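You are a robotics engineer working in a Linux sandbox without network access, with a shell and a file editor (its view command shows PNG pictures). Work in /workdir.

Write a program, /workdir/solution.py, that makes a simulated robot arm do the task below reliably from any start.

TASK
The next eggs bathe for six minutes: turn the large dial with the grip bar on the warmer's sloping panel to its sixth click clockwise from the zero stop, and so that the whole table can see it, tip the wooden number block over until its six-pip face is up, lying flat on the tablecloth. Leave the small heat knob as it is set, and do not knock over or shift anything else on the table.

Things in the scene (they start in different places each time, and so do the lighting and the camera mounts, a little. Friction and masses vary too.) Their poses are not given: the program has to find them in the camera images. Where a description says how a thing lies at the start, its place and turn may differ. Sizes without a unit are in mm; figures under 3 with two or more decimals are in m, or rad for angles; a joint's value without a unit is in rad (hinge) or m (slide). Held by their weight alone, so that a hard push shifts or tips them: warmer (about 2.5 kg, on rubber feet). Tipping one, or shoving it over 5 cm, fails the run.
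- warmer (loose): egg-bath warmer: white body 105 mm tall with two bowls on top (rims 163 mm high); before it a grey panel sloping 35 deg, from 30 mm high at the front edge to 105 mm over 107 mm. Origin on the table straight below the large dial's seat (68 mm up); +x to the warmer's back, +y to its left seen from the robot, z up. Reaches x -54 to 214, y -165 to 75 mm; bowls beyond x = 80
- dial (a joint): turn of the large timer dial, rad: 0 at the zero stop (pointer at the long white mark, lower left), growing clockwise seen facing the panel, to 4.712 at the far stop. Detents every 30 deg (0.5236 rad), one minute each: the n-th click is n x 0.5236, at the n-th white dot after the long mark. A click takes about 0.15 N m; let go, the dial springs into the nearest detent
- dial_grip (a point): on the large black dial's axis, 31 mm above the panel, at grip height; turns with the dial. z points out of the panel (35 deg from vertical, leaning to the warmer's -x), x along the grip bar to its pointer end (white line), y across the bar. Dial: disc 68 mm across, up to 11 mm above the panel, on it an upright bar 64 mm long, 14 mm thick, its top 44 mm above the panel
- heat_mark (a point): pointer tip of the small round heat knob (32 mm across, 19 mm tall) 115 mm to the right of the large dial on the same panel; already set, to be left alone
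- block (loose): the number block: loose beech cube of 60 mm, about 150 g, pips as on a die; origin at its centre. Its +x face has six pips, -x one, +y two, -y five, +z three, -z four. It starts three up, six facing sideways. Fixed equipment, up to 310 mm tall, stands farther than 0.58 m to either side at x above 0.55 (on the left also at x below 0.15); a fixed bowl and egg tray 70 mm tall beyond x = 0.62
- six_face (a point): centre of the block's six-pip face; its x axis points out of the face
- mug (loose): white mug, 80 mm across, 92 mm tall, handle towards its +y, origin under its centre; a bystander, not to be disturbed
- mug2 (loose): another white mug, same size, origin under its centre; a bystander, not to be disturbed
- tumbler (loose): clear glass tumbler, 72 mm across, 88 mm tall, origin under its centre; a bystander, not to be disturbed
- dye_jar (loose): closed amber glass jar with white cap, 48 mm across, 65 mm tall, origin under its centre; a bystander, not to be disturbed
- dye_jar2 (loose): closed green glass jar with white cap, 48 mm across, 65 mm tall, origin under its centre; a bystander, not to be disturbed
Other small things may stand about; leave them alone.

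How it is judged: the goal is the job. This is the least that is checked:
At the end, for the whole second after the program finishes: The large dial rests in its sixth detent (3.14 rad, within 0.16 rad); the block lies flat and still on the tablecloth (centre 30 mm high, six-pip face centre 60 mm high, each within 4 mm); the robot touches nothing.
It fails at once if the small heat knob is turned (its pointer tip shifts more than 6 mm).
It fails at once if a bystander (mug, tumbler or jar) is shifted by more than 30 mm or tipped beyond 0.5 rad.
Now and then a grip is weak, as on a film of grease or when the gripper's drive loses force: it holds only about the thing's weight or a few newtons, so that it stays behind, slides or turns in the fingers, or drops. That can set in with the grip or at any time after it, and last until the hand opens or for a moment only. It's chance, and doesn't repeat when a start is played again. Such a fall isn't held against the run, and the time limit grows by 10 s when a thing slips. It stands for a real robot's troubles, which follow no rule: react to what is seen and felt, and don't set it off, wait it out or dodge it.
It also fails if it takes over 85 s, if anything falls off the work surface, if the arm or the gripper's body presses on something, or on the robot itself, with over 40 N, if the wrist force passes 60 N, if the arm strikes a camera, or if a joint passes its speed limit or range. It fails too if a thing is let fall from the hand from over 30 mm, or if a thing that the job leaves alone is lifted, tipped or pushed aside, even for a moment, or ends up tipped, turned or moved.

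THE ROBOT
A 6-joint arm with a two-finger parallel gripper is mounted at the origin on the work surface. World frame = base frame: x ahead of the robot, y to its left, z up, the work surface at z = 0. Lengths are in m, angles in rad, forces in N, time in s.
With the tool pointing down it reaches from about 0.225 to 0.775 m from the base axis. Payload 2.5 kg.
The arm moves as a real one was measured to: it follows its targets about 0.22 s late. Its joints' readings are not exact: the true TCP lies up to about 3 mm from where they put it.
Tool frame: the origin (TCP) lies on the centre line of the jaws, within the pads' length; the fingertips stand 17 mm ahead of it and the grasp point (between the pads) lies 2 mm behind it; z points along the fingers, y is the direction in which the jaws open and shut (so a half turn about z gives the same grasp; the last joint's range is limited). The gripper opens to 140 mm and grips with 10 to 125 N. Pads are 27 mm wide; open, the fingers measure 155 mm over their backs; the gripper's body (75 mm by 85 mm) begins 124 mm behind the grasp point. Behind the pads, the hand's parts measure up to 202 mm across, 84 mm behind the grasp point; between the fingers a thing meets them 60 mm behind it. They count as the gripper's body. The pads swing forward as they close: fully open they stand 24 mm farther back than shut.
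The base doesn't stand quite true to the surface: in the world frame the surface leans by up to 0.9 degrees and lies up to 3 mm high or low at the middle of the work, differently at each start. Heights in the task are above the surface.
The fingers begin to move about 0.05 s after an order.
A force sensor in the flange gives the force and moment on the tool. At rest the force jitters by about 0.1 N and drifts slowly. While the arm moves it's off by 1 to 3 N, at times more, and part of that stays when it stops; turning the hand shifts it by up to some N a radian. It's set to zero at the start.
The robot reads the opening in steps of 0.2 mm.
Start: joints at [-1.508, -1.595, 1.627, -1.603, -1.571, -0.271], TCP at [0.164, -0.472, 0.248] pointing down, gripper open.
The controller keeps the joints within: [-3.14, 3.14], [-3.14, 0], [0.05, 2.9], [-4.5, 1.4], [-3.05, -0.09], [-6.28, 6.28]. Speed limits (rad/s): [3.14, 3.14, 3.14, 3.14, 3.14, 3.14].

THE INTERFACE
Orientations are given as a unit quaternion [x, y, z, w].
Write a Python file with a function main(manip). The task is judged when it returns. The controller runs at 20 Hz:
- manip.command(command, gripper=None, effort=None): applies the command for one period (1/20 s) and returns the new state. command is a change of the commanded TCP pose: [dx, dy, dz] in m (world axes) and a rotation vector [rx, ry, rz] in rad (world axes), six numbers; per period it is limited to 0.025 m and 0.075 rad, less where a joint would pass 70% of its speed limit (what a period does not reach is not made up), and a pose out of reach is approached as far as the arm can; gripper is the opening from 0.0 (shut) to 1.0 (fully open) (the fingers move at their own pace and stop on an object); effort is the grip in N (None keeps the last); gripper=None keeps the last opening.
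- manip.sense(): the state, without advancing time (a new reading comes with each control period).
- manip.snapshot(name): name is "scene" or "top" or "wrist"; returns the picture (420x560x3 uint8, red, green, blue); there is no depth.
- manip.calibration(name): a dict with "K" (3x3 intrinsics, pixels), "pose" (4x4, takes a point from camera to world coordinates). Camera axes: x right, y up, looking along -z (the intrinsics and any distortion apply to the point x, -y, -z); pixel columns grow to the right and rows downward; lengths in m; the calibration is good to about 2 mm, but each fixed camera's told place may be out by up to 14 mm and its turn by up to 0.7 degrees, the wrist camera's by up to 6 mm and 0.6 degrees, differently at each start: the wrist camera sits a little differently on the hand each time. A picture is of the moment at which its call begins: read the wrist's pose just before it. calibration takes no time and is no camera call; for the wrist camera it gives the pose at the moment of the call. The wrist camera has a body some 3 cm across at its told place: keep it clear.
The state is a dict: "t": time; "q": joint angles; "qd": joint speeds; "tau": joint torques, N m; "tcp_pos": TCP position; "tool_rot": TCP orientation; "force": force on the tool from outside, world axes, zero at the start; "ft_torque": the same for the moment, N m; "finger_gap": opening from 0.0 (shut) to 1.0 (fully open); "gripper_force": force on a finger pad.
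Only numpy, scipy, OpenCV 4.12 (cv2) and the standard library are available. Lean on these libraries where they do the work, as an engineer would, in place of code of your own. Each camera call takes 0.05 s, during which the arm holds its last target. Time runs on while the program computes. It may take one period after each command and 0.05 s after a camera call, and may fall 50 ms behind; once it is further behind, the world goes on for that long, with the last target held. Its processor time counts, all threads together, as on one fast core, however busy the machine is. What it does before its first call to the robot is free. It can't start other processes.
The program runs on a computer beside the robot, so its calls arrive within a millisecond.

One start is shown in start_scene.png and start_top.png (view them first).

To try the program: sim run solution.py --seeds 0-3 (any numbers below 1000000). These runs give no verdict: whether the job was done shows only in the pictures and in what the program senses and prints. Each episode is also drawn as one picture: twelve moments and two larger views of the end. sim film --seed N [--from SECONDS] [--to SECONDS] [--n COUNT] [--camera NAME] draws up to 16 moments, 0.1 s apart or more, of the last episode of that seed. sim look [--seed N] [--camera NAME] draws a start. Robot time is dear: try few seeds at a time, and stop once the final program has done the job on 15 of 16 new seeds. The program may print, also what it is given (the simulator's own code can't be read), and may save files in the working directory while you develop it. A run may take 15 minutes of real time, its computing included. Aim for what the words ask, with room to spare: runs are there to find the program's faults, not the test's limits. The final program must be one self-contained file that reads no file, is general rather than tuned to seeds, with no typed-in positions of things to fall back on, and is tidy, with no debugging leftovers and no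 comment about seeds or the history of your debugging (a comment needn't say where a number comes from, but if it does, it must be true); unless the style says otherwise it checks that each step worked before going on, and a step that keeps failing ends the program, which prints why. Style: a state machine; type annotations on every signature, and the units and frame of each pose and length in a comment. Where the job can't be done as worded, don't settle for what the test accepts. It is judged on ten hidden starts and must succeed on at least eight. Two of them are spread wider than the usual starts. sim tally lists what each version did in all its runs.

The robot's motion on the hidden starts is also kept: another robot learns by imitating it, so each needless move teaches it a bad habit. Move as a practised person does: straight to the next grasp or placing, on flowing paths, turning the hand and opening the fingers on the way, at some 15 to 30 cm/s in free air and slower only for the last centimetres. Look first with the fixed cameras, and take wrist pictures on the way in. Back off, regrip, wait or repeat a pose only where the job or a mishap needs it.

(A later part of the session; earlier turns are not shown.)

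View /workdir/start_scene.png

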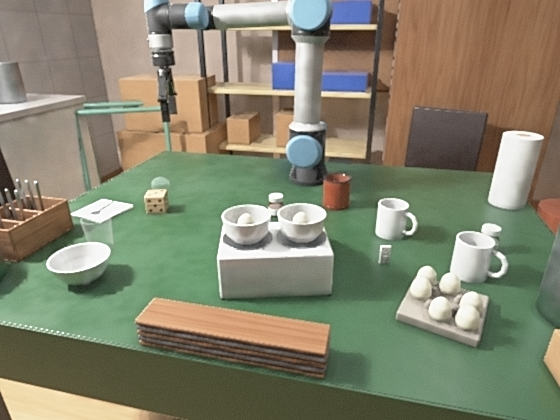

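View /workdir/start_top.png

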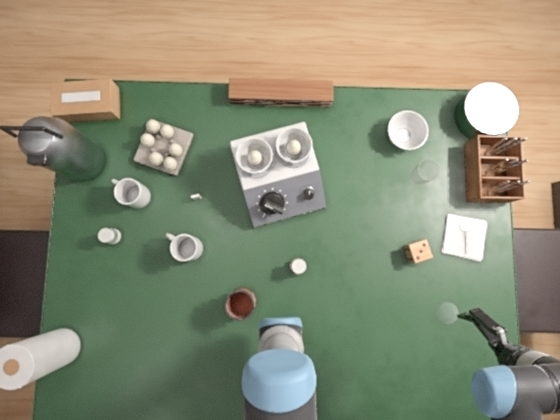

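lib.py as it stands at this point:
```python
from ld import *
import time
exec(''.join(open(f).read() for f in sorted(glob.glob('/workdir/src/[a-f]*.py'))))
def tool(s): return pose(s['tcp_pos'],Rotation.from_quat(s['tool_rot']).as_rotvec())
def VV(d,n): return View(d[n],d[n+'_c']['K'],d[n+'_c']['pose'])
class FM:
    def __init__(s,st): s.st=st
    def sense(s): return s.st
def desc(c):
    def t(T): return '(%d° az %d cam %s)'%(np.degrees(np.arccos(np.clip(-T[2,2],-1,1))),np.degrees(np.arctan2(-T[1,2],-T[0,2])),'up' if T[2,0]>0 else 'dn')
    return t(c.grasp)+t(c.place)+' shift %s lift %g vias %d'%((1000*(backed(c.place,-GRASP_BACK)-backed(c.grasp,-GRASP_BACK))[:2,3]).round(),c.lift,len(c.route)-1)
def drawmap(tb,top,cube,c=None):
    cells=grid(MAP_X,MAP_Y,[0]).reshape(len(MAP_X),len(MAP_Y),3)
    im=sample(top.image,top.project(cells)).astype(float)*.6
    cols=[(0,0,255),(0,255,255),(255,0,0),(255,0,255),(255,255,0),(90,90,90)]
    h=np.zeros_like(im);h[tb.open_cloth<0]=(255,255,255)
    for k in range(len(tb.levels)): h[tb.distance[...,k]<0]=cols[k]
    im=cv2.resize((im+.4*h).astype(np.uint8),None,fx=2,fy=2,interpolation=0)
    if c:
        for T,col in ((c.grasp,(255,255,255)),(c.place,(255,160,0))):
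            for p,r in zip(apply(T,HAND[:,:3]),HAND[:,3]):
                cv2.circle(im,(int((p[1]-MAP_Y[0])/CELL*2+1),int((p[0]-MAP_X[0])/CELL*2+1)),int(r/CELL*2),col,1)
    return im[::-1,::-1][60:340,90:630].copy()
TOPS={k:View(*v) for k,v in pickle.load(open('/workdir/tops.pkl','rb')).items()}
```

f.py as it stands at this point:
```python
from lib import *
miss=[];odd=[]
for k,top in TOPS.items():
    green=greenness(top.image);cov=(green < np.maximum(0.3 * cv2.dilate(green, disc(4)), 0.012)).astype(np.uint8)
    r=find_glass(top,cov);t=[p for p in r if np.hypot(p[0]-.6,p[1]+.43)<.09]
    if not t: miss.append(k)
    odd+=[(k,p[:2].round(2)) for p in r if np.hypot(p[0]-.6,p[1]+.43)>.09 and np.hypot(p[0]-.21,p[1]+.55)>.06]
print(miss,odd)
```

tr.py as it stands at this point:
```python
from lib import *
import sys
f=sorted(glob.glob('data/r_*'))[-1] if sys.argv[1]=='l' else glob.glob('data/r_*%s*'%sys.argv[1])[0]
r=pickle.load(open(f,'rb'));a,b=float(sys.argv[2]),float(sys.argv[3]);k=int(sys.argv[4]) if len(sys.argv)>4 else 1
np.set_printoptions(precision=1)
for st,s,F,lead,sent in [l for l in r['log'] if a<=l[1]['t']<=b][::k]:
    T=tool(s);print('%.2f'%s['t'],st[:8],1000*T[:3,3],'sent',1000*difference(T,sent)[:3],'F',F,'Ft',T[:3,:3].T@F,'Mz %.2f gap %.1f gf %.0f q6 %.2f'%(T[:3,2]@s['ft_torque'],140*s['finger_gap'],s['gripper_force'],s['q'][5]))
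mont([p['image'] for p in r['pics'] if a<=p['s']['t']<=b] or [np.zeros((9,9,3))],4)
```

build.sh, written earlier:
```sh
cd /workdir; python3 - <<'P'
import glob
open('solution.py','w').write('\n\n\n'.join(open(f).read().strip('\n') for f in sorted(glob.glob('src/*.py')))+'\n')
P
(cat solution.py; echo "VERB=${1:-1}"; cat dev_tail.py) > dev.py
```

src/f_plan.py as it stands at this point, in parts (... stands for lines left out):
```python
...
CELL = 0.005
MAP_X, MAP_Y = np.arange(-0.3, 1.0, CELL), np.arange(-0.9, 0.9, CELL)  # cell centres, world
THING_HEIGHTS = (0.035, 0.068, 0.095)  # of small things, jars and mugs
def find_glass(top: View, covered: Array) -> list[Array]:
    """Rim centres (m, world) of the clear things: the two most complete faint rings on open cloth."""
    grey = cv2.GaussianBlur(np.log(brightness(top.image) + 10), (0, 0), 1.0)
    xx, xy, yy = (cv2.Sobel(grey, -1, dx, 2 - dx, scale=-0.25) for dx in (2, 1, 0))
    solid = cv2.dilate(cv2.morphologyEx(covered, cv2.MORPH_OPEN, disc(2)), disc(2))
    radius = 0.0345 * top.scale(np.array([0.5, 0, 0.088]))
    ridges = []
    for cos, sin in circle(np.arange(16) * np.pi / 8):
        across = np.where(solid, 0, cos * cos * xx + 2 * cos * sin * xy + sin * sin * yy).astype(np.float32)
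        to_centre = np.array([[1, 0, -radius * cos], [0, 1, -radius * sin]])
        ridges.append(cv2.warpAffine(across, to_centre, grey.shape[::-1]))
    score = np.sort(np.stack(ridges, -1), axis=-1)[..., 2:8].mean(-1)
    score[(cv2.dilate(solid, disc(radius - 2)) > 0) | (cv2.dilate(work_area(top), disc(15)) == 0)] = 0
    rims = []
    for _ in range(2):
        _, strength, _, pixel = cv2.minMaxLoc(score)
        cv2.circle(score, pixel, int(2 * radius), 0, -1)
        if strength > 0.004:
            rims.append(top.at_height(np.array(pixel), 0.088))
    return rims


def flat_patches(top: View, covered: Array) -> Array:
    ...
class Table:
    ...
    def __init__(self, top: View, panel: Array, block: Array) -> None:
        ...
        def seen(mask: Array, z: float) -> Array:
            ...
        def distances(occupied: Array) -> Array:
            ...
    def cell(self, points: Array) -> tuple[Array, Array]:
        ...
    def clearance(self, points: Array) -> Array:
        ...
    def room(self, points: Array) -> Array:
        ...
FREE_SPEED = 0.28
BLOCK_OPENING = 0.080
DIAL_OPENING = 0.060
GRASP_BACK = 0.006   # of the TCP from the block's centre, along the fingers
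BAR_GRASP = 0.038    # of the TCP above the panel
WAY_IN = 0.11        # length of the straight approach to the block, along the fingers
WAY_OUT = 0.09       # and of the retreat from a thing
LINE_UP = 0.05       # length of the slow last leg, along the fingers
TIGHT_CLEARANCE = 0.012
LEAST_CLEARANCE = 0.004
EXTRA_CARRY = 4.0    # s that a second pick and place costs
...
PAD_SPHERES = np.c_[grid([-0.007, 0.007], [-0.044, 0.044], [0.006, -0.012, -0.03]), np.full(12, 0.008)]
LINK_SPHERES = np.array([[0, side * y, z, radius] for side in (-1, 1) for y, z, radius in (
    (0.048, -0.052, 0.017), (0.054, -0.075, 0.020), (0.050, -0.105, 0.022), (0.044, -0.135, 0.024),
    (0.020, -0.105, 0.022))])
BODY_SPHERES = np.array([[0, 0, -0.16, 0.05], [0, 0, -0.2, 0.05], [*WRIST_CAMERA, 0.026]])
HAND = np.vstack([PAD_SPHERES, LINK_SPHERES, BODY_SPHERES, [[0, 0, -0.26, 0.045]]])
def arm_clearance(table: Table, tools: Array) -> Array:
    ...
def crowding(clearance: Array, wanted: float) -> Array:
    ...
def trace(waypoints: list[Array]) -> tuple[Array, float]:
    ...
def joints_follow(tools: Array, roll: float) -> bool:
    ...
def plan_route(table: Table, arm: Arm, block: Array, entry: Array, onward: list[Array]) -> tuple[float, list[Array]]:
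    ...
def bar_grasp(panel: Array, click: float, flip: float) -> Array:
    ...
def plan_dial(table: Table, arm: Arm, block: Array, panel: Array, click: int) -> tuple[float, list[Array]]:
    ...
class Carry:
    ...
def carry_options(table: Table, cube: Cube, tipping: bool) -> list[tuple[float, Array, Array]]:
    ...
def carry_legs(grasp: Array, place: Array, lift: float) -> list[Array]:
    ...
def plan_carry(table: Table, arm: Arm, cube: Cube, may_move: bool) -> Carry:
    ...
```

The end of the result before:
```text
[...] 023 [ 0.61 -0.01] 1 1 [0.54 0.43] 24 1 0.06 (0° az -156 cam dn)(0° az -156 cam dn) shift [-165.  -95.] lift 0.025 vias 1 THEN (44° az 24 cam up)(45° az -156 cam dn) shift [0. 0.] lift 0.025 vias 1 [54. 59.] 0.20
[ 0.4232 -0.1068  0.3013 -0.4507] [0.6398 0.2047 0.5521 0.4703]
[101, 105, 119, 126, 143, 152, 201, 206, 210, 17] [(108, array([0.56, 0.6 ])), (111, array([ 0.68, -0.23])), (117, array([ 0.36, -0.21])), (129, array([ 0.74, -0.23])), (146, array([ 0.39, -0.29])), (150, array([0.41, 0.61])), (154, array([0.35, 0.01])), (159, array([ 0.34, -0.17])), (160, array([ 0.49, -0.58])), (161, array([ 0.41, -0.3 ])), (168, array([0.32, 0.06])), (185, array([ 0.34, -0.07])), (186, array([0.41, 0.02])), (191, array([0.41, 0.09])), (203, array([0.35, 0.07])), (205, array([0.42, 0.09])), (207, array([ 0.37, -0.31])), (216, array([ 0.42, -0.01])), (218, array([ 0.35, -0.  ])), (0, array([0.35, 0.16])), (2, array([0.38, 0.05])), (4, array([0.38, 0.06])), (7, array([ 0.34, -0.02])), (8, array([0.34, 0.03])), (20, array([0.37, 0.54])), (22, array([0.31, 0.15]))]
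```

```bash
cd /workdir; cat > f.py <<'E'
from lib import *
def score(top,mode):
    green=greenness(top.image);covered=(green < np.maximum(0.3 * cv2.dilate(green, disc(4)), 0.012)).astype(np.uint8)
    ch,sg,ab,lo,hi=mode
    im=top.image.astype(np.float32)
    grey={'y':np.log(brightness(top.image)+10),'b':np.log(im[...,2]+10),'lin':im[...,2]/150}[ch]
    grey=cv2.GaussianBlur(grey,(0,0),sg)
    xx, xy, yy = (cv2.Sobel(grey, -1, dx, 2 - dx, scale=-0.25) for dx in (2, 1, 0))
    solid = cv2.dilate(cv2.morphologyEx(covered&(top.image[...,1]<300), cv2.MORPH_OPEN, disc(2)), disc(2))
    radius = 0.035 * top.scale(np.array([0.5, 0, 0.088]));ridges=[]
    for cos, sin in circle(np.arange(24) * np.pi / 12):
        a=cos * cos * xx + 2 * cos * sin * xy + sin * sin * yy
        if ab: a=a-ab*np.abs(sin*sin*xx-2*cos*sin*xy+cos*cos*yy)
        across = np.where(solid, 0, a).astype(np.float32)
        ridges.append(cv2.warpAffine(across, np.array([[1, 0, -radius * cos], [0, 1, -radius * sin]]), grey.shape[::-1])[100:340,80:500])
    s=np.zeros(grey.shape,np.float32);s[100:340,80:500] = np.sort(np.stack(ridges, -1), axis=-1)[..., lo:hi].mean(-1)
    s[(cv2.dilate(solid, disc(radius - 3)) > 0) | (cv2.dilate(work_area(top), disc(15)) == 0)] = 0
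    m=np.zeros(s.shape,np.uint8);cv2.circle(m,tuple(top.project(np.array([.6,-.43,.088])).astype(int)),30,1,-1);t=s[m>0].max()
    cv2.circle(m,tuple(top.project(np.array([.21,-.55,.088])).astype(int)),25,1,-1)
    return t,s[m==0].max()
for mode in [('y',1,0,3,12),('lin',1,0,3,12),('lin',1,1,3,12),('lin',.8,1,5,18),('lin',1,1,5,18),('lin',1,0,5,18),('lin',1.3,1,3,16),('b',1,1,5,18)]:
    r=np.array([score(v,mode) for v in TOPS.values()])*1000
    print(mode,'tumbler beaten',(r[:,0]<=r[:,1]).sum(),np.percentile(r[:,0],[0,2,5,10,50]).round(1),np.percentile(r[:,1],[50,90,97,100]).round(1),np.array(list(TOPS))[r[:,0]<=r[:,1]])
E
python3 f.py
```

```text
('y', 1, 0, 3, 12) tumbler beaten 5 [ 1.7  2.6  3.3  4.  13.2] [2.9 4.2 5.1 6. ] [101 128 157 159 210]
('lin', 1, 0, 3, 12) tumbler beaten 0 [ 2.2  3.3  4.1  5.  15.2] [2.4 3.2 3.8 4.6] []
('lin', 1, 1, 3, 12) tumbler beaten 5 [ 0.   0.   0.4  2.  10. ] [0.3 0.9 1.4 1.7] [101 120 153 157 215]
('lin', 0.8, 1, 5, 18) tumbler beaten 1 [ 0.7  6.9  7.6  8.6 24.7] [2.3 4.3 6.1 8.8] [101]
('lin', 1, 1, 5, 18) tumbler beaten 1 [ 0.8  5.4  6.1  7.3 19.7] [2.3 4.3 5.1 7. ] [101]
('lin', 1, 0, 5, 18) tumbler beaten 1 [ 3.6  8.8  9.4 10.3 23.8] [ 5.3  7.6  9.3 11. ] [101]
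('lin', 1.3, 1, 3, 16) tumbler beaten 1 [ 0.5  1.5  2.2  2.9 10.9] [1.  1.8 2.1 2.5] [101]
('b', 1, 1, 5, 18) tumbler beaten 2 [ 0.9  4.8  5.2  6.2 19.6] [3.  5.6 7.2 8.7] [101 128]
```

```bash
cd /workdir; python3 - <<'E'
s=open('src/f_plan.py').read()
def R(a,b):
    global s
    assert s.count(a)==1,a
    s=s.replace(a,b)
R("    grey = cv2.GaussianBlur(np.log(brightness(top.image) + 10), (0, 0), 1.0)\n    xx, xy, yy = (cv2.Sobel(grey,","    blue = cv2.GaussianBlur(top.image[..., 2].astype(np.float32), (0, 0), 1.0)\n    xx, xy, yy = (cv2.Sobel(blue,")
R("to_centre, grey.shape","to_centre, blue.shape")
R("0.0345 *","0.035 *");R("np.arange(16) * np.pi / 8","np.arange(24) * np.pi / 12");R("[..., 2:8].mean(-1)","[..., 3:12].mean(-1)  # by the ring's weaker parts")
R("radius - 2","radius - 3");R("strength > 0.004","strength > 0.5")
open('src/f_plan.py','w').write(s)
E
cat > f.py <<'E'
from lib import *
miss=[];odd=[]
for k,top in TOPS.items():
    green=greenness(top.image);cov=(green < np.maximum(0.3 * cv2.dilate(green, disc(4)), 0.012)).astype(np.uint8)
    r=find_glass(top,cov);t=[p for p in r if np.hypot(p[0]-.6,p[1]+.43)<.09]
    if not t: miss.append(k)
    odd+=[(k,p[:2].round(2)) for p in r if np.hypot(p[0]-.6,p[1]+.43)>.09 and np.hypot(p[0]-.21,p[1]+.55)>.06]
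print(miss,odd)
E
python3 f.py; sh build.sh; for s in 135 219 125 22 177; do sim run dev.py --seeds $s-$s & done; wait
```

```text
[101, 126, 210] [(108, array([ 0.32, -0.65])), (110, array([ 0.32, -0.64])), (118, array([ 0.32, -0.6 ])), (124, array([ 0.13, -0.55])), (132, array([ 0.37, -0.63])), (133, array([ 0.48, -0.63])), (146, array([ 0.39, -0.29])), (149, array([ 0.14, -0.36])), (154, array([0.35, 0.01])), (160, array([ 0.49, -0.58])), (181, array([ 0.37, -0.59])), (200, array([ 0.14, -0.37])), (215, array([ 0.32, -0.61])), (14, array([ 0.13, -0.36])), (22, array([0.31, 0.15]))]
seed 219: ran (16.17 s, 0.38 s of it while the program computed)
  peaks (forces smoothed over 0.04 s; joint_speed as a share of its limit): {'wrist_N': 10.59, 'joint_speed': 0.44}
  printed:
     0.00- 0.53 survey Fmax 0.0 click 2 cert 0.06
           measure_block True d 212 [  3.   -9.5  -4.5 -28.2] [1. 0. 0.] 0.06 z 25.5
           measure_block True d 179 [ 0.2 -0.2  0.8  1.6] [1. 0. 0.] 0.06 z 26.3
           measure_block True d 127 [ 0.4 -0.3  0.7 -7.7] [1. 0. 0.] 1.12 z 27.0
           measure_block True d 87 [ 0.4 -0.7 -0.5  8.4] [1. 0. 0.] 2.37 z 26.5
           measure_block True d 61 [ 0.1 -0.5 -0.7  4.5] [1. 0. 0.] 3.21 z 25.8
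     0.53- 4.17 reach_block Fmax 2.4 (17 az 62 dn)(72 az -118 up)
     4.17- 6.78 carry_block Fmax 6.5 
           measure_block True d 55 [2.1 5.1 1.  9.9] [0. 0. 1.] 1.09 z 26.8
     6.78- 7.58 leave_block Fmax 16.2 
           measure_dial True d 258 [ 6.4 -9.8 -1.6  1.2] 2
           measure_dial True d 206 [ 0.5  0.3 -0.2 -1.2] 2
           measure_dial True d 161 [ 0.3  0.   0.1 -0.7] 2
           measure_dial True d 120 [ 0.4 -0.   0.2  0. ] 2
           measure_dial True d 92 [ 0.4 -0.   0.3  0.6] 2
     7.58-11.18 reach_dial Fmax 2.9 
    11.18-13.68 turn_dial Fmax 13.3 
           measure_dial True d 83 [1.6 0.3 0.  1.1] 6
    13.68-14.53 leave_dial Fmax 5.0 
    Done: the dial is at its sixth click and the block lies six up
    14.53-14.88 finish Fmax 1.9 
    /workdir/data/r_1799225160198042510.pkl
seed 125: ran (17.66 s, 0.21 s of it while the program computed)
  peaks (forces smoothed over 0.04 s; joint_speed as a share of its limit): {'wrist_N': 19.24, 'joint_speed': 0.58}
  printed:
     0.00- 0.36 survey Fmax 0.0 click 3 cert 0.13
           measure_block True d 136 [  9.    4.3  -3.4 -15.7] [0. 1. 0.] 0.86 z 26.6
           measure_block True d 85 [ 0.1 -0.1 -0.2  0.1] [0. 1. 0.] 1.56 z 26.5
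           measure_block True d 59 [ 0.   0.1  0.3 -0.1] [0. 1. 0.] 2.34 z 26.8
     0.36- 4.41 reach_block Fmax 2.0 (17 az 112 dn)(72 az -158 up)
     4.41- 7.36 carry_block Fmax 13.1 
           measure_block True d 48 [-1.3 -0.   1.2 14.6] [0. 0. 1.] 1.07 z 27.9
     7.36- 8.16 leave_block Fmax 26.0 
           measure_dial True d 165 [ 7.9  3.   2.7 15.5] 3
           measure_dial True d 119 [ 0.9  0.  -0.7 -0.9] 3
           measure_dial True d 93 [ 0.4 -0.  -0.3 -0.6] 3
     8.16-13.06 reach_dial Fmax 1.9 
    13.06-15.16 turn_dial Fmax 24.6 
           measure_dial True d 82 [-0.  -0.8 -0.6  4.1] 6
    15.16-16.01 leave_dial Fmax 2.6 
    Done: the dial is at its sixth click and the block lies six up
    16.01-16.36 finish Fmax 1.0 
    /workdir/data/r_1799225160887086006.pkl
seed 177: ran (16.84 s, 0.19 s of it while the program computed)
  peaks (forces smoothed over 0.04 s; joint_speed as a share of its limit): {'wrist_N': 20.81, 'joint_speed': 0.58}
  printed:
     0.00- 0.34 survey Fmax 0.0 click 0 cert 0.54
           measure_dial True d 170 [-9.5 -2.4 -0.5 40.2] 0
           measure_dial True d 154 [-0.  -0.3  0.4 -0.6] 0
           measure_dial True d 122 [ 0.2 -0.1  0.   0.3] 0
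           measure_dial True d 91 [ 0.3 -0.3  0.2  0.1] 0
     0.34- 4.19 reach_dial Fmax 2.3 
     4.19- 7.54 turn_dial Fmax 21.7 
           measure_dial True d 79 [ 0.5 -1.4  3.1  6.6] 6
     7.54- 8.39 leave_dial Fmax 7.9 
           measure_block True d 172 [-6.9  4.6 -1.3 56.8] [0. 1. 0.] 1.06 z 28.7
           measure_block True d 125 [ 0.6  0.3 -1.5 -3. ] [0. 1. 0.] 1.71 z 27.1
           measure_block False d 91 [0. 0. 0. 0.] [0. 1. 0.] 1.71 z 27.1
           measure_block False d 60 [0. 0. 0. 0.] [0. 1. 0.] 1.71 z 27.1
     8.39-11.39 reach_block Fmax 3.2 (35 az 120 dn)(54 az 29 up)
    11.39-14.39 carry_block Fmax 9.6 
           measure_block True d 50 [-0.4  1.   0.1 -4.8] [0. 0. 1.] 0.73 z 27.3
    14.39-15.19 leave_block Fmax 13.5 
    Done: the dial is at its sixth click and the block lies six up
    15.19-15.54 finish Fmax 2.3 
    /workdir/data/r_1799225161233513662.pkl
seed 135: ran (16.27 s, 0.17 s of it while the program computed)
  peaks (forces smoothed over 0.04 s; joint_speed as a share of its limit): {'wrist_N': 11.83, 'joint_speed': 0.54}
  printed:
     0.00- 0.32 survey Fmax 0.0 click 2 cert 0.05
           measure_dial True d 200 [ 8.2  9.8 -0.7 10.8] 2
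           measure_dial True d 160 [ 0.4  0.2 -0.3  0.6] 2
           measure_dial True d 122 [ 0.4  0.1 -0.3 -0.2] 2
           measure_dial True d 91 [ 0.2 -0.2  0.   1.5] 2
     0.32- 4.07 reach_dial Fmax 2.0 
     4.07- 6.57 turn_dial Fmax 13.4 
           measure_dial True d 81 [-0.7 -0.8  0.8  0.1] 6
     6.57- 7.42 leave_dial Fmax 6.8 
           measure_block True d 247 [ 9.  12.4 -5.4 12.1] [0. 1. 0.] 0.07 z 24.6
           measure_block False d 179 [0. 0. 0. 0.] [0. 1. 0.] 0.07 z 24.6
           measure_block True d 128 [ 0.6  0.4 -1.6 -2.8] [0. 1. 0.] 1.15 z 23.1
           measure_block True d 86 [ 0.2 -0.  -0.   1.1] [0. 1. 0.] 2.08 z 23.1
           measure_block True d 60 [ 0.2 -0.1 -0.3  3.3] [0. 1. 0.] 2.89 z 22.8
     7.42-11.22 reach_block Fmax 5.5 (35 az 106 dn)(55 az -104 up)
    11.22-13.82 carry_block Fmax 9.0 
           measure_block True d 51 [0.2 0.1 0.4 8.3] [0. 0. 1.] 1.09 z 23.2
    13.82-14.62 leave_block Fmax 7.7 
    Done: the dial is at its sixth click and the block lies six up
    14.62-14.97 finish Fmax 1.1 
    /workdir/data/r_1799225162564951392.pkl
seed 219 drawn, picture: /workdir/pics/film_32_219.png
1 run
seed 177 drawn, picture: /workdir/pics/film_34_177.png
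1 run
seed 125 drawn, picture: /workdir/pics/film_31_125.png
1 run
seed 135 drawn, picture: /workdir/pics/film_33_135.png
1 run
seed 22: ran (28.37 s, 0.42 s of it while the program computed)
  peaks (forces smoothed over 0.04 s; joint_speed as a share of its limit): {'wrist_N': 21.55, 'joint_speed': 0.41}
  printed:
     0.00- 0.47 survey Fmax 0.0 click 0 cert 0.05
           measure_dial True d 180 [ 6.   6.5 -0.8 15.4] 0
           measure_dial True d 158 [ 0.1 -0.   0.1  0.2] 0
           measure_dial True d 118 [ 0.2 -0.   0.   0.1] 0
           measure_dial True d 91 [ 0.  -0.   0.2  0.7] 0
     0.47- 4.42 reach_dial Fmax 2.8 
     4.42- 7.77 turn_dial Fmax 17.0 
           measure_dial False d 82 [0. 0. 0. 0.] 0
           measure_dial True d 122 [-1.8  1.   1.2  6.2] 6
     7.77- 9.02 leave_dial Fmax 5.2 
           measure_block True d 216 [-1.1  5.6 -1.7 10.7] [0. 1. 0.] 0.16 z 28.3
           measure_block True d 185 [ 0.3  0.2 -0.9  0.9] [0. 1. 0.] 0.16 z 27.4
           measure_block True d 128 [ 0.3  0.  -0.3 -0.1] [0. 1. 0.] 0.16 z 27.1
           measure_block True d 87 [ 0.4 -0.1  0.3 -0.1] [0. 1. 0.] 0.23 z 27.4
           measure_block True d 59 [ 0.3 -0.   0.3  0.5] [0. 1. 0.] 0.35 z 27.6
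     9.02-12.67 reach_block Fmax 2.0 (0 az 124 dn)(0 az 124 dn)
    12.67-14.97 carry_block Fmax 13.0 
           measure_block True d 50 [ 1.  -0.   0.5  1.6] [0. 1. 0.] 0.40 z 28.1
    14.97-15.77 leave_block Fmax 30.8 
           measure_block True d 66 [-0.1  0.1  0.4  4.7] [0. 1. 0.] 0.51 z 28.5
    15.77-17.97 reach_block Fmax 2.6 (44 az 124 dn)(45 az -55 up)
    17.97-19.87 carry_block Fmax 19.9 
    CARRY_BLOCK: the block met something before it was down
           measure_block True d 67 [ 1.9 -1.   0.4 10. ] [0. 1. 0.] 0.26 z 28.9
    19.87-20.67 leave_block Fmax 25.1 
           measure_block True d 138 [-0.3  0.4 -1.5  7.1] [0. 1. 0.] 0.26 z 27.4
           measure_block True d 86 [0.2 0.1 0.6 8.2] [0. 1. 0.] 1.06 z 28.0
           measure_block True d 59 [0.1 0.2 0.2 3.6] [0. 1. 0.] 1.37 z 28.2
    20.67-23.37 reach_block Fmax 2.6 (35 az 125 dn)(54 az -54 up)
    23.37-25.92 carry_block Fmax 12.2 
           measure_block True d 50 [0.2 0.1 0.9 7.2] [0. 0. 1.] 1.06 z 29.1
    25.92-26.72 leave_block Fmax 19.3 
    Done: the dial is at its sixth click and the block lies six up
    26.72-27.07 finish Fmax 1.2 
    /workdir/data/r_1799225188936810808.pkl
seed 22 drawn, picture: /workdir/pics/film_35_22.png
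1 run
```

```bash
cd /workdir; exec 2>/dev/null; python3 tr.py 8936810808 17.9 20.2 2|cut -c1-160; echo; python3 tr.py 8936810808 14.6 15.3|cut -c1-160; echo; python3 tr.py 0887086006 13 14 |cut -c1-160;echo; python3 tr.py 1233513662 4.2 7.6 3|cut -c1-160; cat > fl.py <<'E'
from lib import *
o=[]
for f in sorted(glob.glob('data/r_*'))[int(__import__('sys').argv[1]):]:
    r=pickle.load(open(f,'rb'))
    for n,i,ok,c,b in r['ev']:
        if ok: continue
        p=r['pics'][i];v=View(p['image'],p['K'],p['camera']@r['C']);im=v.image.copy()
        if n=='measure_dial':
            s=sight_dots(v,b);msg='dots %d'%len(s.points)
            if len(s.points)>2: P,e=fit_marks(b,[s]);msg+=' e %.2f %s'%(e,read_click(v,P))
            for u in s.pixels: cv2.circle(im,tuple(u.round().astype(int)),2,(255,0,0),-1)
        else:
            for h in wood_outlines(v): cv2.polylines(im,[h],True,(255,0,0))
            F=fit_cubes(v,b[2,3],yaw_of(b)+np.arange(-.8,.8,.03),lambda p:np.linalg.norm(p-b[:3,3])<.1);msg=str([round(float(g)*1000,1) for _,g in F])
        o.append(cv2.putText(im,f[-10:-4]+' '+p['state'][:7]+' '+msg,(5,410),0,.6,(255,255,0),2))
mont(o[:16],4)
E
python3 fl.py -5; sim film --seed 22 --from 17.9 --to 20.6 --n 12 --camera wrist
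```

View /workdir/m.png

```text
17.92 reach_bl [408.7 307.   34.5] sent [ 1.  -1.5 -1.7] F [-0.   0.2  0.4] Ft [-0.2  0.1 -0.4] Mz 0.12 gap 80.0 gf 0 q6 5.02
18.02 carry_bl [409.2 306.1  33.4] sent [ 0.4 -0.6 -0.7] F [-0.4  0.5  0.1] Ft [ 0.3 -0.  -0.5] Mz 0.12 gap 80.0 gf 0 q6 5.02
18.12 carry_bl [409.6 305.7  33.1] sent [ 0.1 -0.2 -0.4] F [-0.7 -0.6  6.8] Ft [-4.9 -0.9 -4.8] Mz -0.08 gap 59.7 gf 22 q6 5.02
18.22 carry_bl [409.8 305.6  33.2] sent [-0.1 -0.1 -0.5] F [-1.6  0.8  5.3] Ft [-2.7 -0.8 -4.8] Mz -0.01 gap 59.7 gf 22 q6 5.02
18.32 carry_bl [409.7 305.5  33.3] sent [-0.  -0.1  1.6] F [-0.3  1.1 -0. ] Ft [ 0.8  0.4 -0.8] Mz 0.09 gap 59.5 gf 22 q6 5.02
18.42 carry_bl [409.5 305.4  34.4] sent [0.1 0.  5.4] F [ 0.1  0.3 -1.4] Ft [1.1 0.2 0.9] Mz 0.10 gap 59.5 gf 22 q6 5.02
18.52 carry_bl [409.5 305.4  38. ] sent [0.2 0.  9. ] F [ 0.5 -0.6 -1.2] Ft [0.3 0.1 1.4] Mz 0.09 gap 59.7 gf 14 q6 5.02
18.62 carry_bl [409.5 305.4  43.2] sent [ 0.3 -0.2 10.2] F [-0.4  0.2 -1.4] Ft [ 1.2 -0.2  0.8] Mz 0.09 gap 59.7 gf 12 q6 5.01
18.72 carry_bl [409.6 305.2  48.6] sent [ 0.6 -0.4  8.4] F [ 0.4  0.5 -1.4] Ft [1.1 0.6 0.9] Mz 0.09 gap 59.7 gf 10 q6 4.98
18.82 carry_bl [409.5 304.4  52.4] sent [ 1.  -0.1  5.3] F [ 0.4  0.9 -1.3] Ft [1.2 0.8 0.6] Mz 0.12 gap 59.5 gf 12 q6 4.93
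18.92 carry_bl [409.9 302.9  54.5] sent [1.  0.8 3.2] F [ 0.7 -1.2  6.2] Ft [-4.6 -0.1 -4.4] Mz 0.03 gap 59.1 gf 23 q6 4.87
19.02 carry_bl [410.3 301.7  55.1] sent [1.  1.4 2.6] F [ 1.4 -1.   7.2] Ft [-4.7  0.6 -5.7] Mz 0.11 gap 59.1 gf 23 q6 4.79
19.12 carry_bl [410.6 301.   55. ] sent [1.1 1.6 2.7] F [ 1.9 -0.7  9.1] Ft [-4.6  1.1 -8. ] Mz 0.12 gap 59.1 gf 24 q6 4.70
19.22 carry_bl [410.8 300.5  54.8] sent [1.3 1.5 2.9] F [ 1.5 -0.3  9.1] Ft [-3.   0.9 -8.6] Mz 0.15 gap 59.1 gf 24 q6 4.62
19.32 carry_bl [410.9 300.3  54.6] sent [1.6 1.1 3.2] F [ 1.1 -0.2  9.9] Ft [-1.6  0.7 -9.9] Mz 0.17 gap 59.1 gf 24 q6 4.54
19.42 carry_bl [410.9 300.1  54.4] sent [1.9 0.7 3.4] F [ 1.8 -0.9 10.1] Ft [ -1.3   0.8 -10.2] Mz 0.15 gap 59.1 gf 25 q6 4.45
19.52 carry_bl [410.9 299.9  54.2] sent [2.4 0.4 3.5] F [ 1.6 -0.8 11.2] Ft [  0.4   0.7 -11.3] Mz 0.14 gap 59.2 gf 25 q6 4.36
19.62 carry_bl [410.9 299.7  54.3] sent [ 2.8 -0.   3.4] F [ 1.7 -1.2 12. ] Ft [  1.8   0.5 -12. ] Mz 0.10 gap 59.2 gf 25 q6 4.27
19.72 carry_bl [410.9 299.5  54.5] sent [ 3.1 -0.4  2.8] F [ 1.7 -2.6 12.5] Ft [  2.5  -0.2 -12.7] Mz 0.10 gap 59.2 gf 26 q6 4.17
19.82 carry_bl [411.3 299.2  54.5] sent [ 3.  -0.5  0.5] F [-0.3 -3.4 14.9] Ft [  5.6  -2.4 -14. ] Mz 0.20 gap 59.2 gf 27 q6 4.08
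19.92 leave_bl [412.1 299.1  54.1] sent [ 2.3 -0.6 -3.2] F [-3.7 -3.2 24.6] Ft [ 14.6  -5.  -19.8] Mz 0.22 gap 59.2 gf 28 q6 4.00
20.02 leave_bl [412.7 298.2  52.1] sent [-0.8  0.9  1.9] F [ 0.3 -2.  -1.4] Ft [-2.3 -0.9 -0.1] Mz 0.13 gap 79.2 gf 0 q6 3.97
20.12 leave_bl [412.2 298.5  52.8] sent [-0.2 -0.   2.7] F [-0.8 -0.1 -0.3] Ft [ 0.2 -0.7  0.5] Mz 0.14 gap 80.0 gf 0 q6 4.00

14.62 carry_bl [412.6 304.2  46.6] sent [-1.4 -2.3 -7.7] F [ 0.3  0.1 -1.7] Ft [-0.1  0.3  1.7] Mz 0.12 gap 59.5 gf 21 q6 4.49
14.67 carry_bl [412.1 303.3  44.2] sent [-0.9 -1.5 -7.1] F [-0.1 -0.  -1.8] Ft [ 0.1 -0.1  1.8] Mz 0.13 gap 59.5 gf 21 q6 4.49
14.72 carry_bl [411.7 302.8  42. ] sent [-0.5 -0.9 -6.2] F [-0.8 -0.3 -1.7] Ft [ 0.2 -0.8  1.7] Mz 0.11 gap 59.5 gf 21 q6 4.49
14.77 carry_bl [411.5 302.4  40. ] sent [-0.3 -0.6 -5.2] F [-0.5 -0.2 -1.4] Ft [ 0.1 -0.5  1.4] Mz 0.11 gap 59.5 gf 21 q6 4.49
14.82 carry_bl [411.3 302.2  38.4] sent [-0.2 -0.4 -4.2] F [-0.2 -0.  -1.2] Ft [ 0.1 -0.2  1.2] Mz 0.10 gap 59.5 gf 21 q6 4.49
14.87 carry_bl [411.2 302.   37. ] sent [-0.  -0.2 -3.4] F [-0.4 -0.3 -1.1] Ft [-0.  -0.5  1.1] Mz 0.11 gap 59.5 gf 21 q6 4.49
14.92 carry_bl [411.1 301.9  35.9] sent [ 0.  -0.1 -2.9] F [-0.5 -0.3 -2. ] Ft [ 0.1 -0.6  2. ] Mz 0.11 gap 59.5 gf 21 q6 4.49
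14.97 carry_bl [411.2 301.9  35.1] sent [-0.  -0.1 -2.7] F [-0.8 -0.7 13. ] Ft [ -0.2  -1.1 -13. ] Mz 0.13 gap 59.5 gf 22 q6 4.49
15.02 leave_bl [411.6 302.   35. ] sent [-0.5 -0.2 -3.2] F [-6.8 -2.  29.9] Ft [  2.1  -6.8 -29.9] Mz 0.15 gap 59.5 gf 24 q6 4.49
15.07 leave_bl [411.4 301.9  34.2] sent [-0.2 -0.   0.9] F [-0.5  0.2 -0.1] Ft [ 0.4 -0.3  0.1] Mz 0.12 gap 69.4 gf 0 q6 4.49
15.12 leave_bl [411.1 301.8  33.9] sent [0.1 0.1 1.2] F [-0.5 -0.   0.4] Ft [ 0.3 -0.4 -0.4] Mz 0.13 gap 79.2 gf 0 q6 4.49
15.17 leave_bl [411.1 301.9  34.1] sent [0.1 0.  1. ] F [0.3 0.2 0.5] Ft [-0.   0.4 -0.5] Mz 0.13 gap 80.0 gf 0 q6 4.49
15.22 leave_bl [411.2 301.9  34.5] sent [0.  0.  1.9] F [ 0.4 -0.1  0.1] Ft [-0.3  0.3 -0.1] Mz 0.12 gap 80.0 gf 0 q6 4.49
15.27 leave_bl [411.1 301.9  35.1] sent [0.1 0.  3.9] F [ 0.  -0.2  0.1] Ft [-0.2 -0.1 -0.1] Mz 0.13 gap 80.0 gf 0 q6 4.49

13.01 reach_di [439.3 -68.  102.6] sent [ 1.4  0.1 -1.8] F [ 0.2 -0.1  0.5] Ft [-0.2 -0.4 -0.3] Mz 0.01 gap 60.0 gf 0 q6 1.56
13.06 reach_di [439.8 -68.  102. ] sent [ 0.9  0.1 -1.1] F [ 0.2 -0.1  0.6] Ft [-0.3 -0.4 -0.4] Mz 0.01 gap 60.0 gf 0 q6 1.56
13.11 turn_dia [440.1 -68.  101.6] sent [ 0.6  0.  -0.7] F [0.4 0.2 0.3] Ft [-0.5 -0.2 -0. ] Mz 0.01 gap 60.0 gf 0 q6 1.56
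13.16 turn_dia [440.3 -67.9 101.3] sent [ 0.4  0.  -0.5] F [ 0.3 -0.   0.3] Ft [-0.2 -0.3 -0.1] Mz 0.02 gap 50.1 gf 0 q6 1.56
13.21 turn_dia [440.4 -67.9 101.1] sent [ 0.3  0.  -0.3] F [ 0.3 -0.   0.2] Ft [-0.2 -0.3  0. ] Mz 0.01 gap 37.7 gf 0 q6 1.56
13.26 turn_dia [440.5 -67.9 101. ] sent [ 0.2  0.  -0.2] F [ 0.1 -0.1  0.1] Ft [-0.  -0.2 -0.1] Mz 0.01 gap 25.1 gf 0 q6 1.56
13.31 turn_dia [440.5 -67.9 100.9] sent [ 0.1 -0.  -0.1] F [-20.8   7.7  10.7] Ft [  1.   13.8 -20.4] Mz 0.06 gap 13.0 gf 19 q6 1.56
13.36 turn_dia [440.6 -67.8 100.9] sent [ 0.1 -0.1 -0.1] F [-3.7  2.2  3.5] Ft [-1.1  2.4 -4.9] Mz 0.02 gap 12.6 gf 31 q6 1.56
13.41 turn_dia [440.6 -67.8 100.9] sent [ 0.  -0.1 -0.1] F [-5.5  2.7  5.1] Ft [-1.1  3.1 -7.3] Mz 0.02 gap 12.6 gf 31 q6 1.56
13.46 turn_dia [440.7 -67.8 100.9] sent [ 0.  -0.1 -0.1] F [-6.2  2.9  5.3] Ft [-1.   3.6 -7.8] Mz -0.00 gap 12.6 gf 31 q6 1.56
13.51 turn_dia [440.7 -67.8 100.9] sent [ 0.  -0.1 -0.1] F [-6.5  2.8  6.1] Ft [-1.1  3.5 -8.6] Mz -0.01 gap 12.6 gf 31 q6 1.56
13.56 turn_dia [440.7 -67.8 100.9] sent [-0.  -0.1 -0.1] F [-7.3  2.8  6. ] Ft [-0.5  4.  -9. ] Mz -0.04 gap 12.6 gf 31 q6 1.57
13.61 turn_dia [440.7 -67.8 100.9] sent [-0.  -0.1 -0.1] F [-7.7  3.4  6.1] Ft [-0.8  4.6 -9.2] Mz -0.06 gap 12.6 gf 31 q6 1.58
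13.66 turn_dia [440.7 -67.8 100.9] sent [-0.  -0.1 -0.1] F [-6.6  3.1  5.8] Ft [-0.9  3.9 -8.4] Mz -0.10 gap 12.6 gf 31 q6 1.60
13.71 turn_dia [440.7 -67.8 101. ] sent [-0.  -0.1 -0.1] F [-7.1  2.1  5.6] Ft [ 0.2  3.5 -8.6] Mz -0.13 gap 12.6 gf 31 q6 1.63
13.76 turn_dia [440.7 -67.8 101. ] sent [-0.  -0.1 -0.1] F [-7.1  1.8  5.5] Ft [ 0.5  3.4 -8.5] Mz -0.15 gap 12.6 gf 31 q6 1.66
13.81 turn_dia [440.7 -67.9 101. ] sent [-0.1 -0.  -0.1] F [-6.6  2.6  5.4] Ft [-0.   3.7 -8.1] Mz -0.20 gap 12.6 gf 31 q6 1.70
13.86 turn_dia [440.7 -67.9 101. ] sent [-0.1 -0.  -0.1] F [-6.   2.3  5.6] Ft [-0.2  3.1 -8. ] Mz -0.13 gap 12.6 gf 31 q6 1.75
13.91 turn_dia [440.7 -67.9 101. ] sent [-0.1 -0.  -0.1] F [-5.4  1.5  4.1] Ft [ 0.8  2.6 -6.4] Mz -0.02 gap 12.6 gf 31 q6 1.80
13.96 turn_dia [440.7 -67.9 101. ] sent [-0.1 -0.  -0.1] F [-4.7  1.7  3.9] Ft [ 0.4  2.5 -5.8] Mz -0.02 gap 12.6 gf 31 q6 1.86

4.24 turn_dia [444.5  72.2 100.1] sent [ 0.6  0.2 -0.8] F [-0.1 -0.5  0.7] Ft [ 0.4  0.1 -0.8] Mz 0.04 gap 60.0 gf 0 q6 -0.05
4.39 turn_dia [445.   72.3  99.5] sent [ 0.2  0.1 -0.2] F [-0.2 -0.5  0.6] Ft [ 0.3  0.2 -0.7] Mz 0.03 gap 25.1 gf 0 q6 -0.04
4.54 turn_dia [445.2  72.6  99.6] sent [-0.1 -0.2 -0.4] F [-13.1   0.6  13.6] Ft [ -5.4  -2.7 -17.9] Mz 0.03 gap 12.6 gf 32 q6 -0.04
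4.69 turn_dia [445.2  72.6  99.7] sent [-0.1 -0.2 -0.4] F [-15.2   0.6  15.2] Ft [ -6.5  -2.8 -20.3] Mz -0.03 gap 12.6 gf 32 q6 -0.03
4.84 turn_dia [445.2  72.7  99.7] sent [-0.2 -0.2 -0.4] F [-14.6   0.5  13.8] Ft [ -6.6  -2.  -18.9] Mz -0.13 gap 12.6 gf 32 q6 0.02
4.99 turn_dia [445.2  72.8  99.8] sent [-0.3 -0.2 -0.4] F [-8.   2.6 10.8] Ft [ -4.1  -4.  -12.5] Mz -0.34 gap 12.6 gf 32 q6 0.15
5.14 turn_dia [445.2  73.   99.9] sent [-0.4 -0.3 -0.5] F [-1.1  3.3  6.5] Ft [-1.6 -5.1 -5.2] Mz -0.02 gap 12.6 gf 31 q6 0.31
5.29 turn_dia [445.3  73.1 100.1] sent [-0.5 -0.4 -0.6] F [5.5 4.9 0.9] Ft [-0.7 -6.6  3.3] Mz -0.21 gap 12.6 gf 30 q6 0.49
5.44 turn_dia [445.3  73.2 100.3] sent [-0.6 -0.4 -0.7] F [8.8 4.5 0.6] Ft [-0.1 -8.5  5.2] Mz -0.07 gap 12.6 gf 30 q6 0.68
5.59 turn_dia [445.4  73.2 100.4] sent [-0.6 -0.4 -0.8] F [9.6 3.8 0.3] Ft [-0.6 -8.6  5.7] Mz -0.08 gap 12.6 gf 30 q6 0.86
5.74 turn_dia [445.6  73.2 100.6] sent [-0.6 -0.3 -0.9] F [ 9.   3.9 -0.6] Ft [-2.3 -7.3  6.1] Mz -0.25 gap 12.6 gf 30 q6 1.05
5.89 turn_dia [445.7  73.2 100.7] sent [-0.6 -0.2 -0.9] F [6.9 2.5 3.4] Ft [-3.4 -7.3  1.4] Mz -0.18 gap 12.6 gf 30 q6 1.23
6.04 turn_dia [445.9  73.1 100.8] sent [-0.7 -0.1 -1. ] F [8.1 3.  1.6] Ft [-4.6 -6.5  3.7] Mz -0.07 gap 12.6 gf 30 q6 1.42
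6.19 turn_dia [446.1  73.1 101. ] sent [-0.7 -0.  -1.1] F [10.8  2.9  0.2] Ft [-5.9 -7.2  6.3] Mz -0.26 gap 12.6 gf 30 q6 1.60
6.34 turn_dia [446.2  73.  101.1] sent [-0.7  0.1 -1.1] F [6.4 1.9 2.6] Ft [-5.6 -4.2  1.7] Mz -0.32 gap 12.6 gf 30 q6 1.79
6.49 turn_dia [446.4  72.9 101.2] sent [-0.8  0.3 -1.1] F [8.7 0.1 0.5] Ft [-5.3 -5.5  4.2] Mz -0.07 gap 12.6 gf 30 q6 1.97
6.64 turn_dia [446.6  72.7 101.3] sent [-0.8  0.5 -1.1] F [ 9.6 -2.  -0.2] Ft [-5.5 -6.5  4.8] Mz -0.27 gap 12.6 gf 30 q6 2.16
6.79 turn_dia [446.6  72.6 101.2] sent [-0.7  0.6 -1. ] F [ 7.7 -2.7 -0.2] Ft [-5.  -5.4  3.6] Mz -0.03 gap 12.6 gf 30 q6 2.34
6.94 turn_dia [446.7  72.4 101.3] sent [-0.7  0.8 -1. ] F [ 7.9 -4.1 -0.5] Ft [-5.7 -5.8  3.7] Mz -0.08 gap 12.6 gf 30 q6 2.53
7.09 turn_dia [446.8  72.2 101.2] sent [-0.7  0.9 -0.9] F [ 6.2 -4.9  0.3] Ft [-5.7 -5.1  1.9] Mz -0.27 gap 12.6 gf 30 q6 2.71
7.24 turn_dia [446.8  72.1 101.1] sent [-0.6  0.9 -0.8] F [ 2.4 -6.1  2.5] Ft [-4.6 -4.9 -2.2] Mz 0.04 gap 12.6 gf 31 q6 2.89
7.39 turn_dia [446.8  71.9 101.1] sent [-0.6  1.  -0.7] F [ 1.9 -6.9  2.7] Ft [-5.1 -4.9 -2.7] Mz 0.09 gap 12.6 gf 31 q6 3.01
7.54 turn_dia [446.9  71.8 101.1] sent [-0.6  1.  -0.7] F [ 0.6 -6.8  3.3] Ft [-4.6 -4.6 -4. ] Mz 0.08 gap 12.6 gf 31 q6 3.07
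picture: /workdir/pics/part_1_22.png
```

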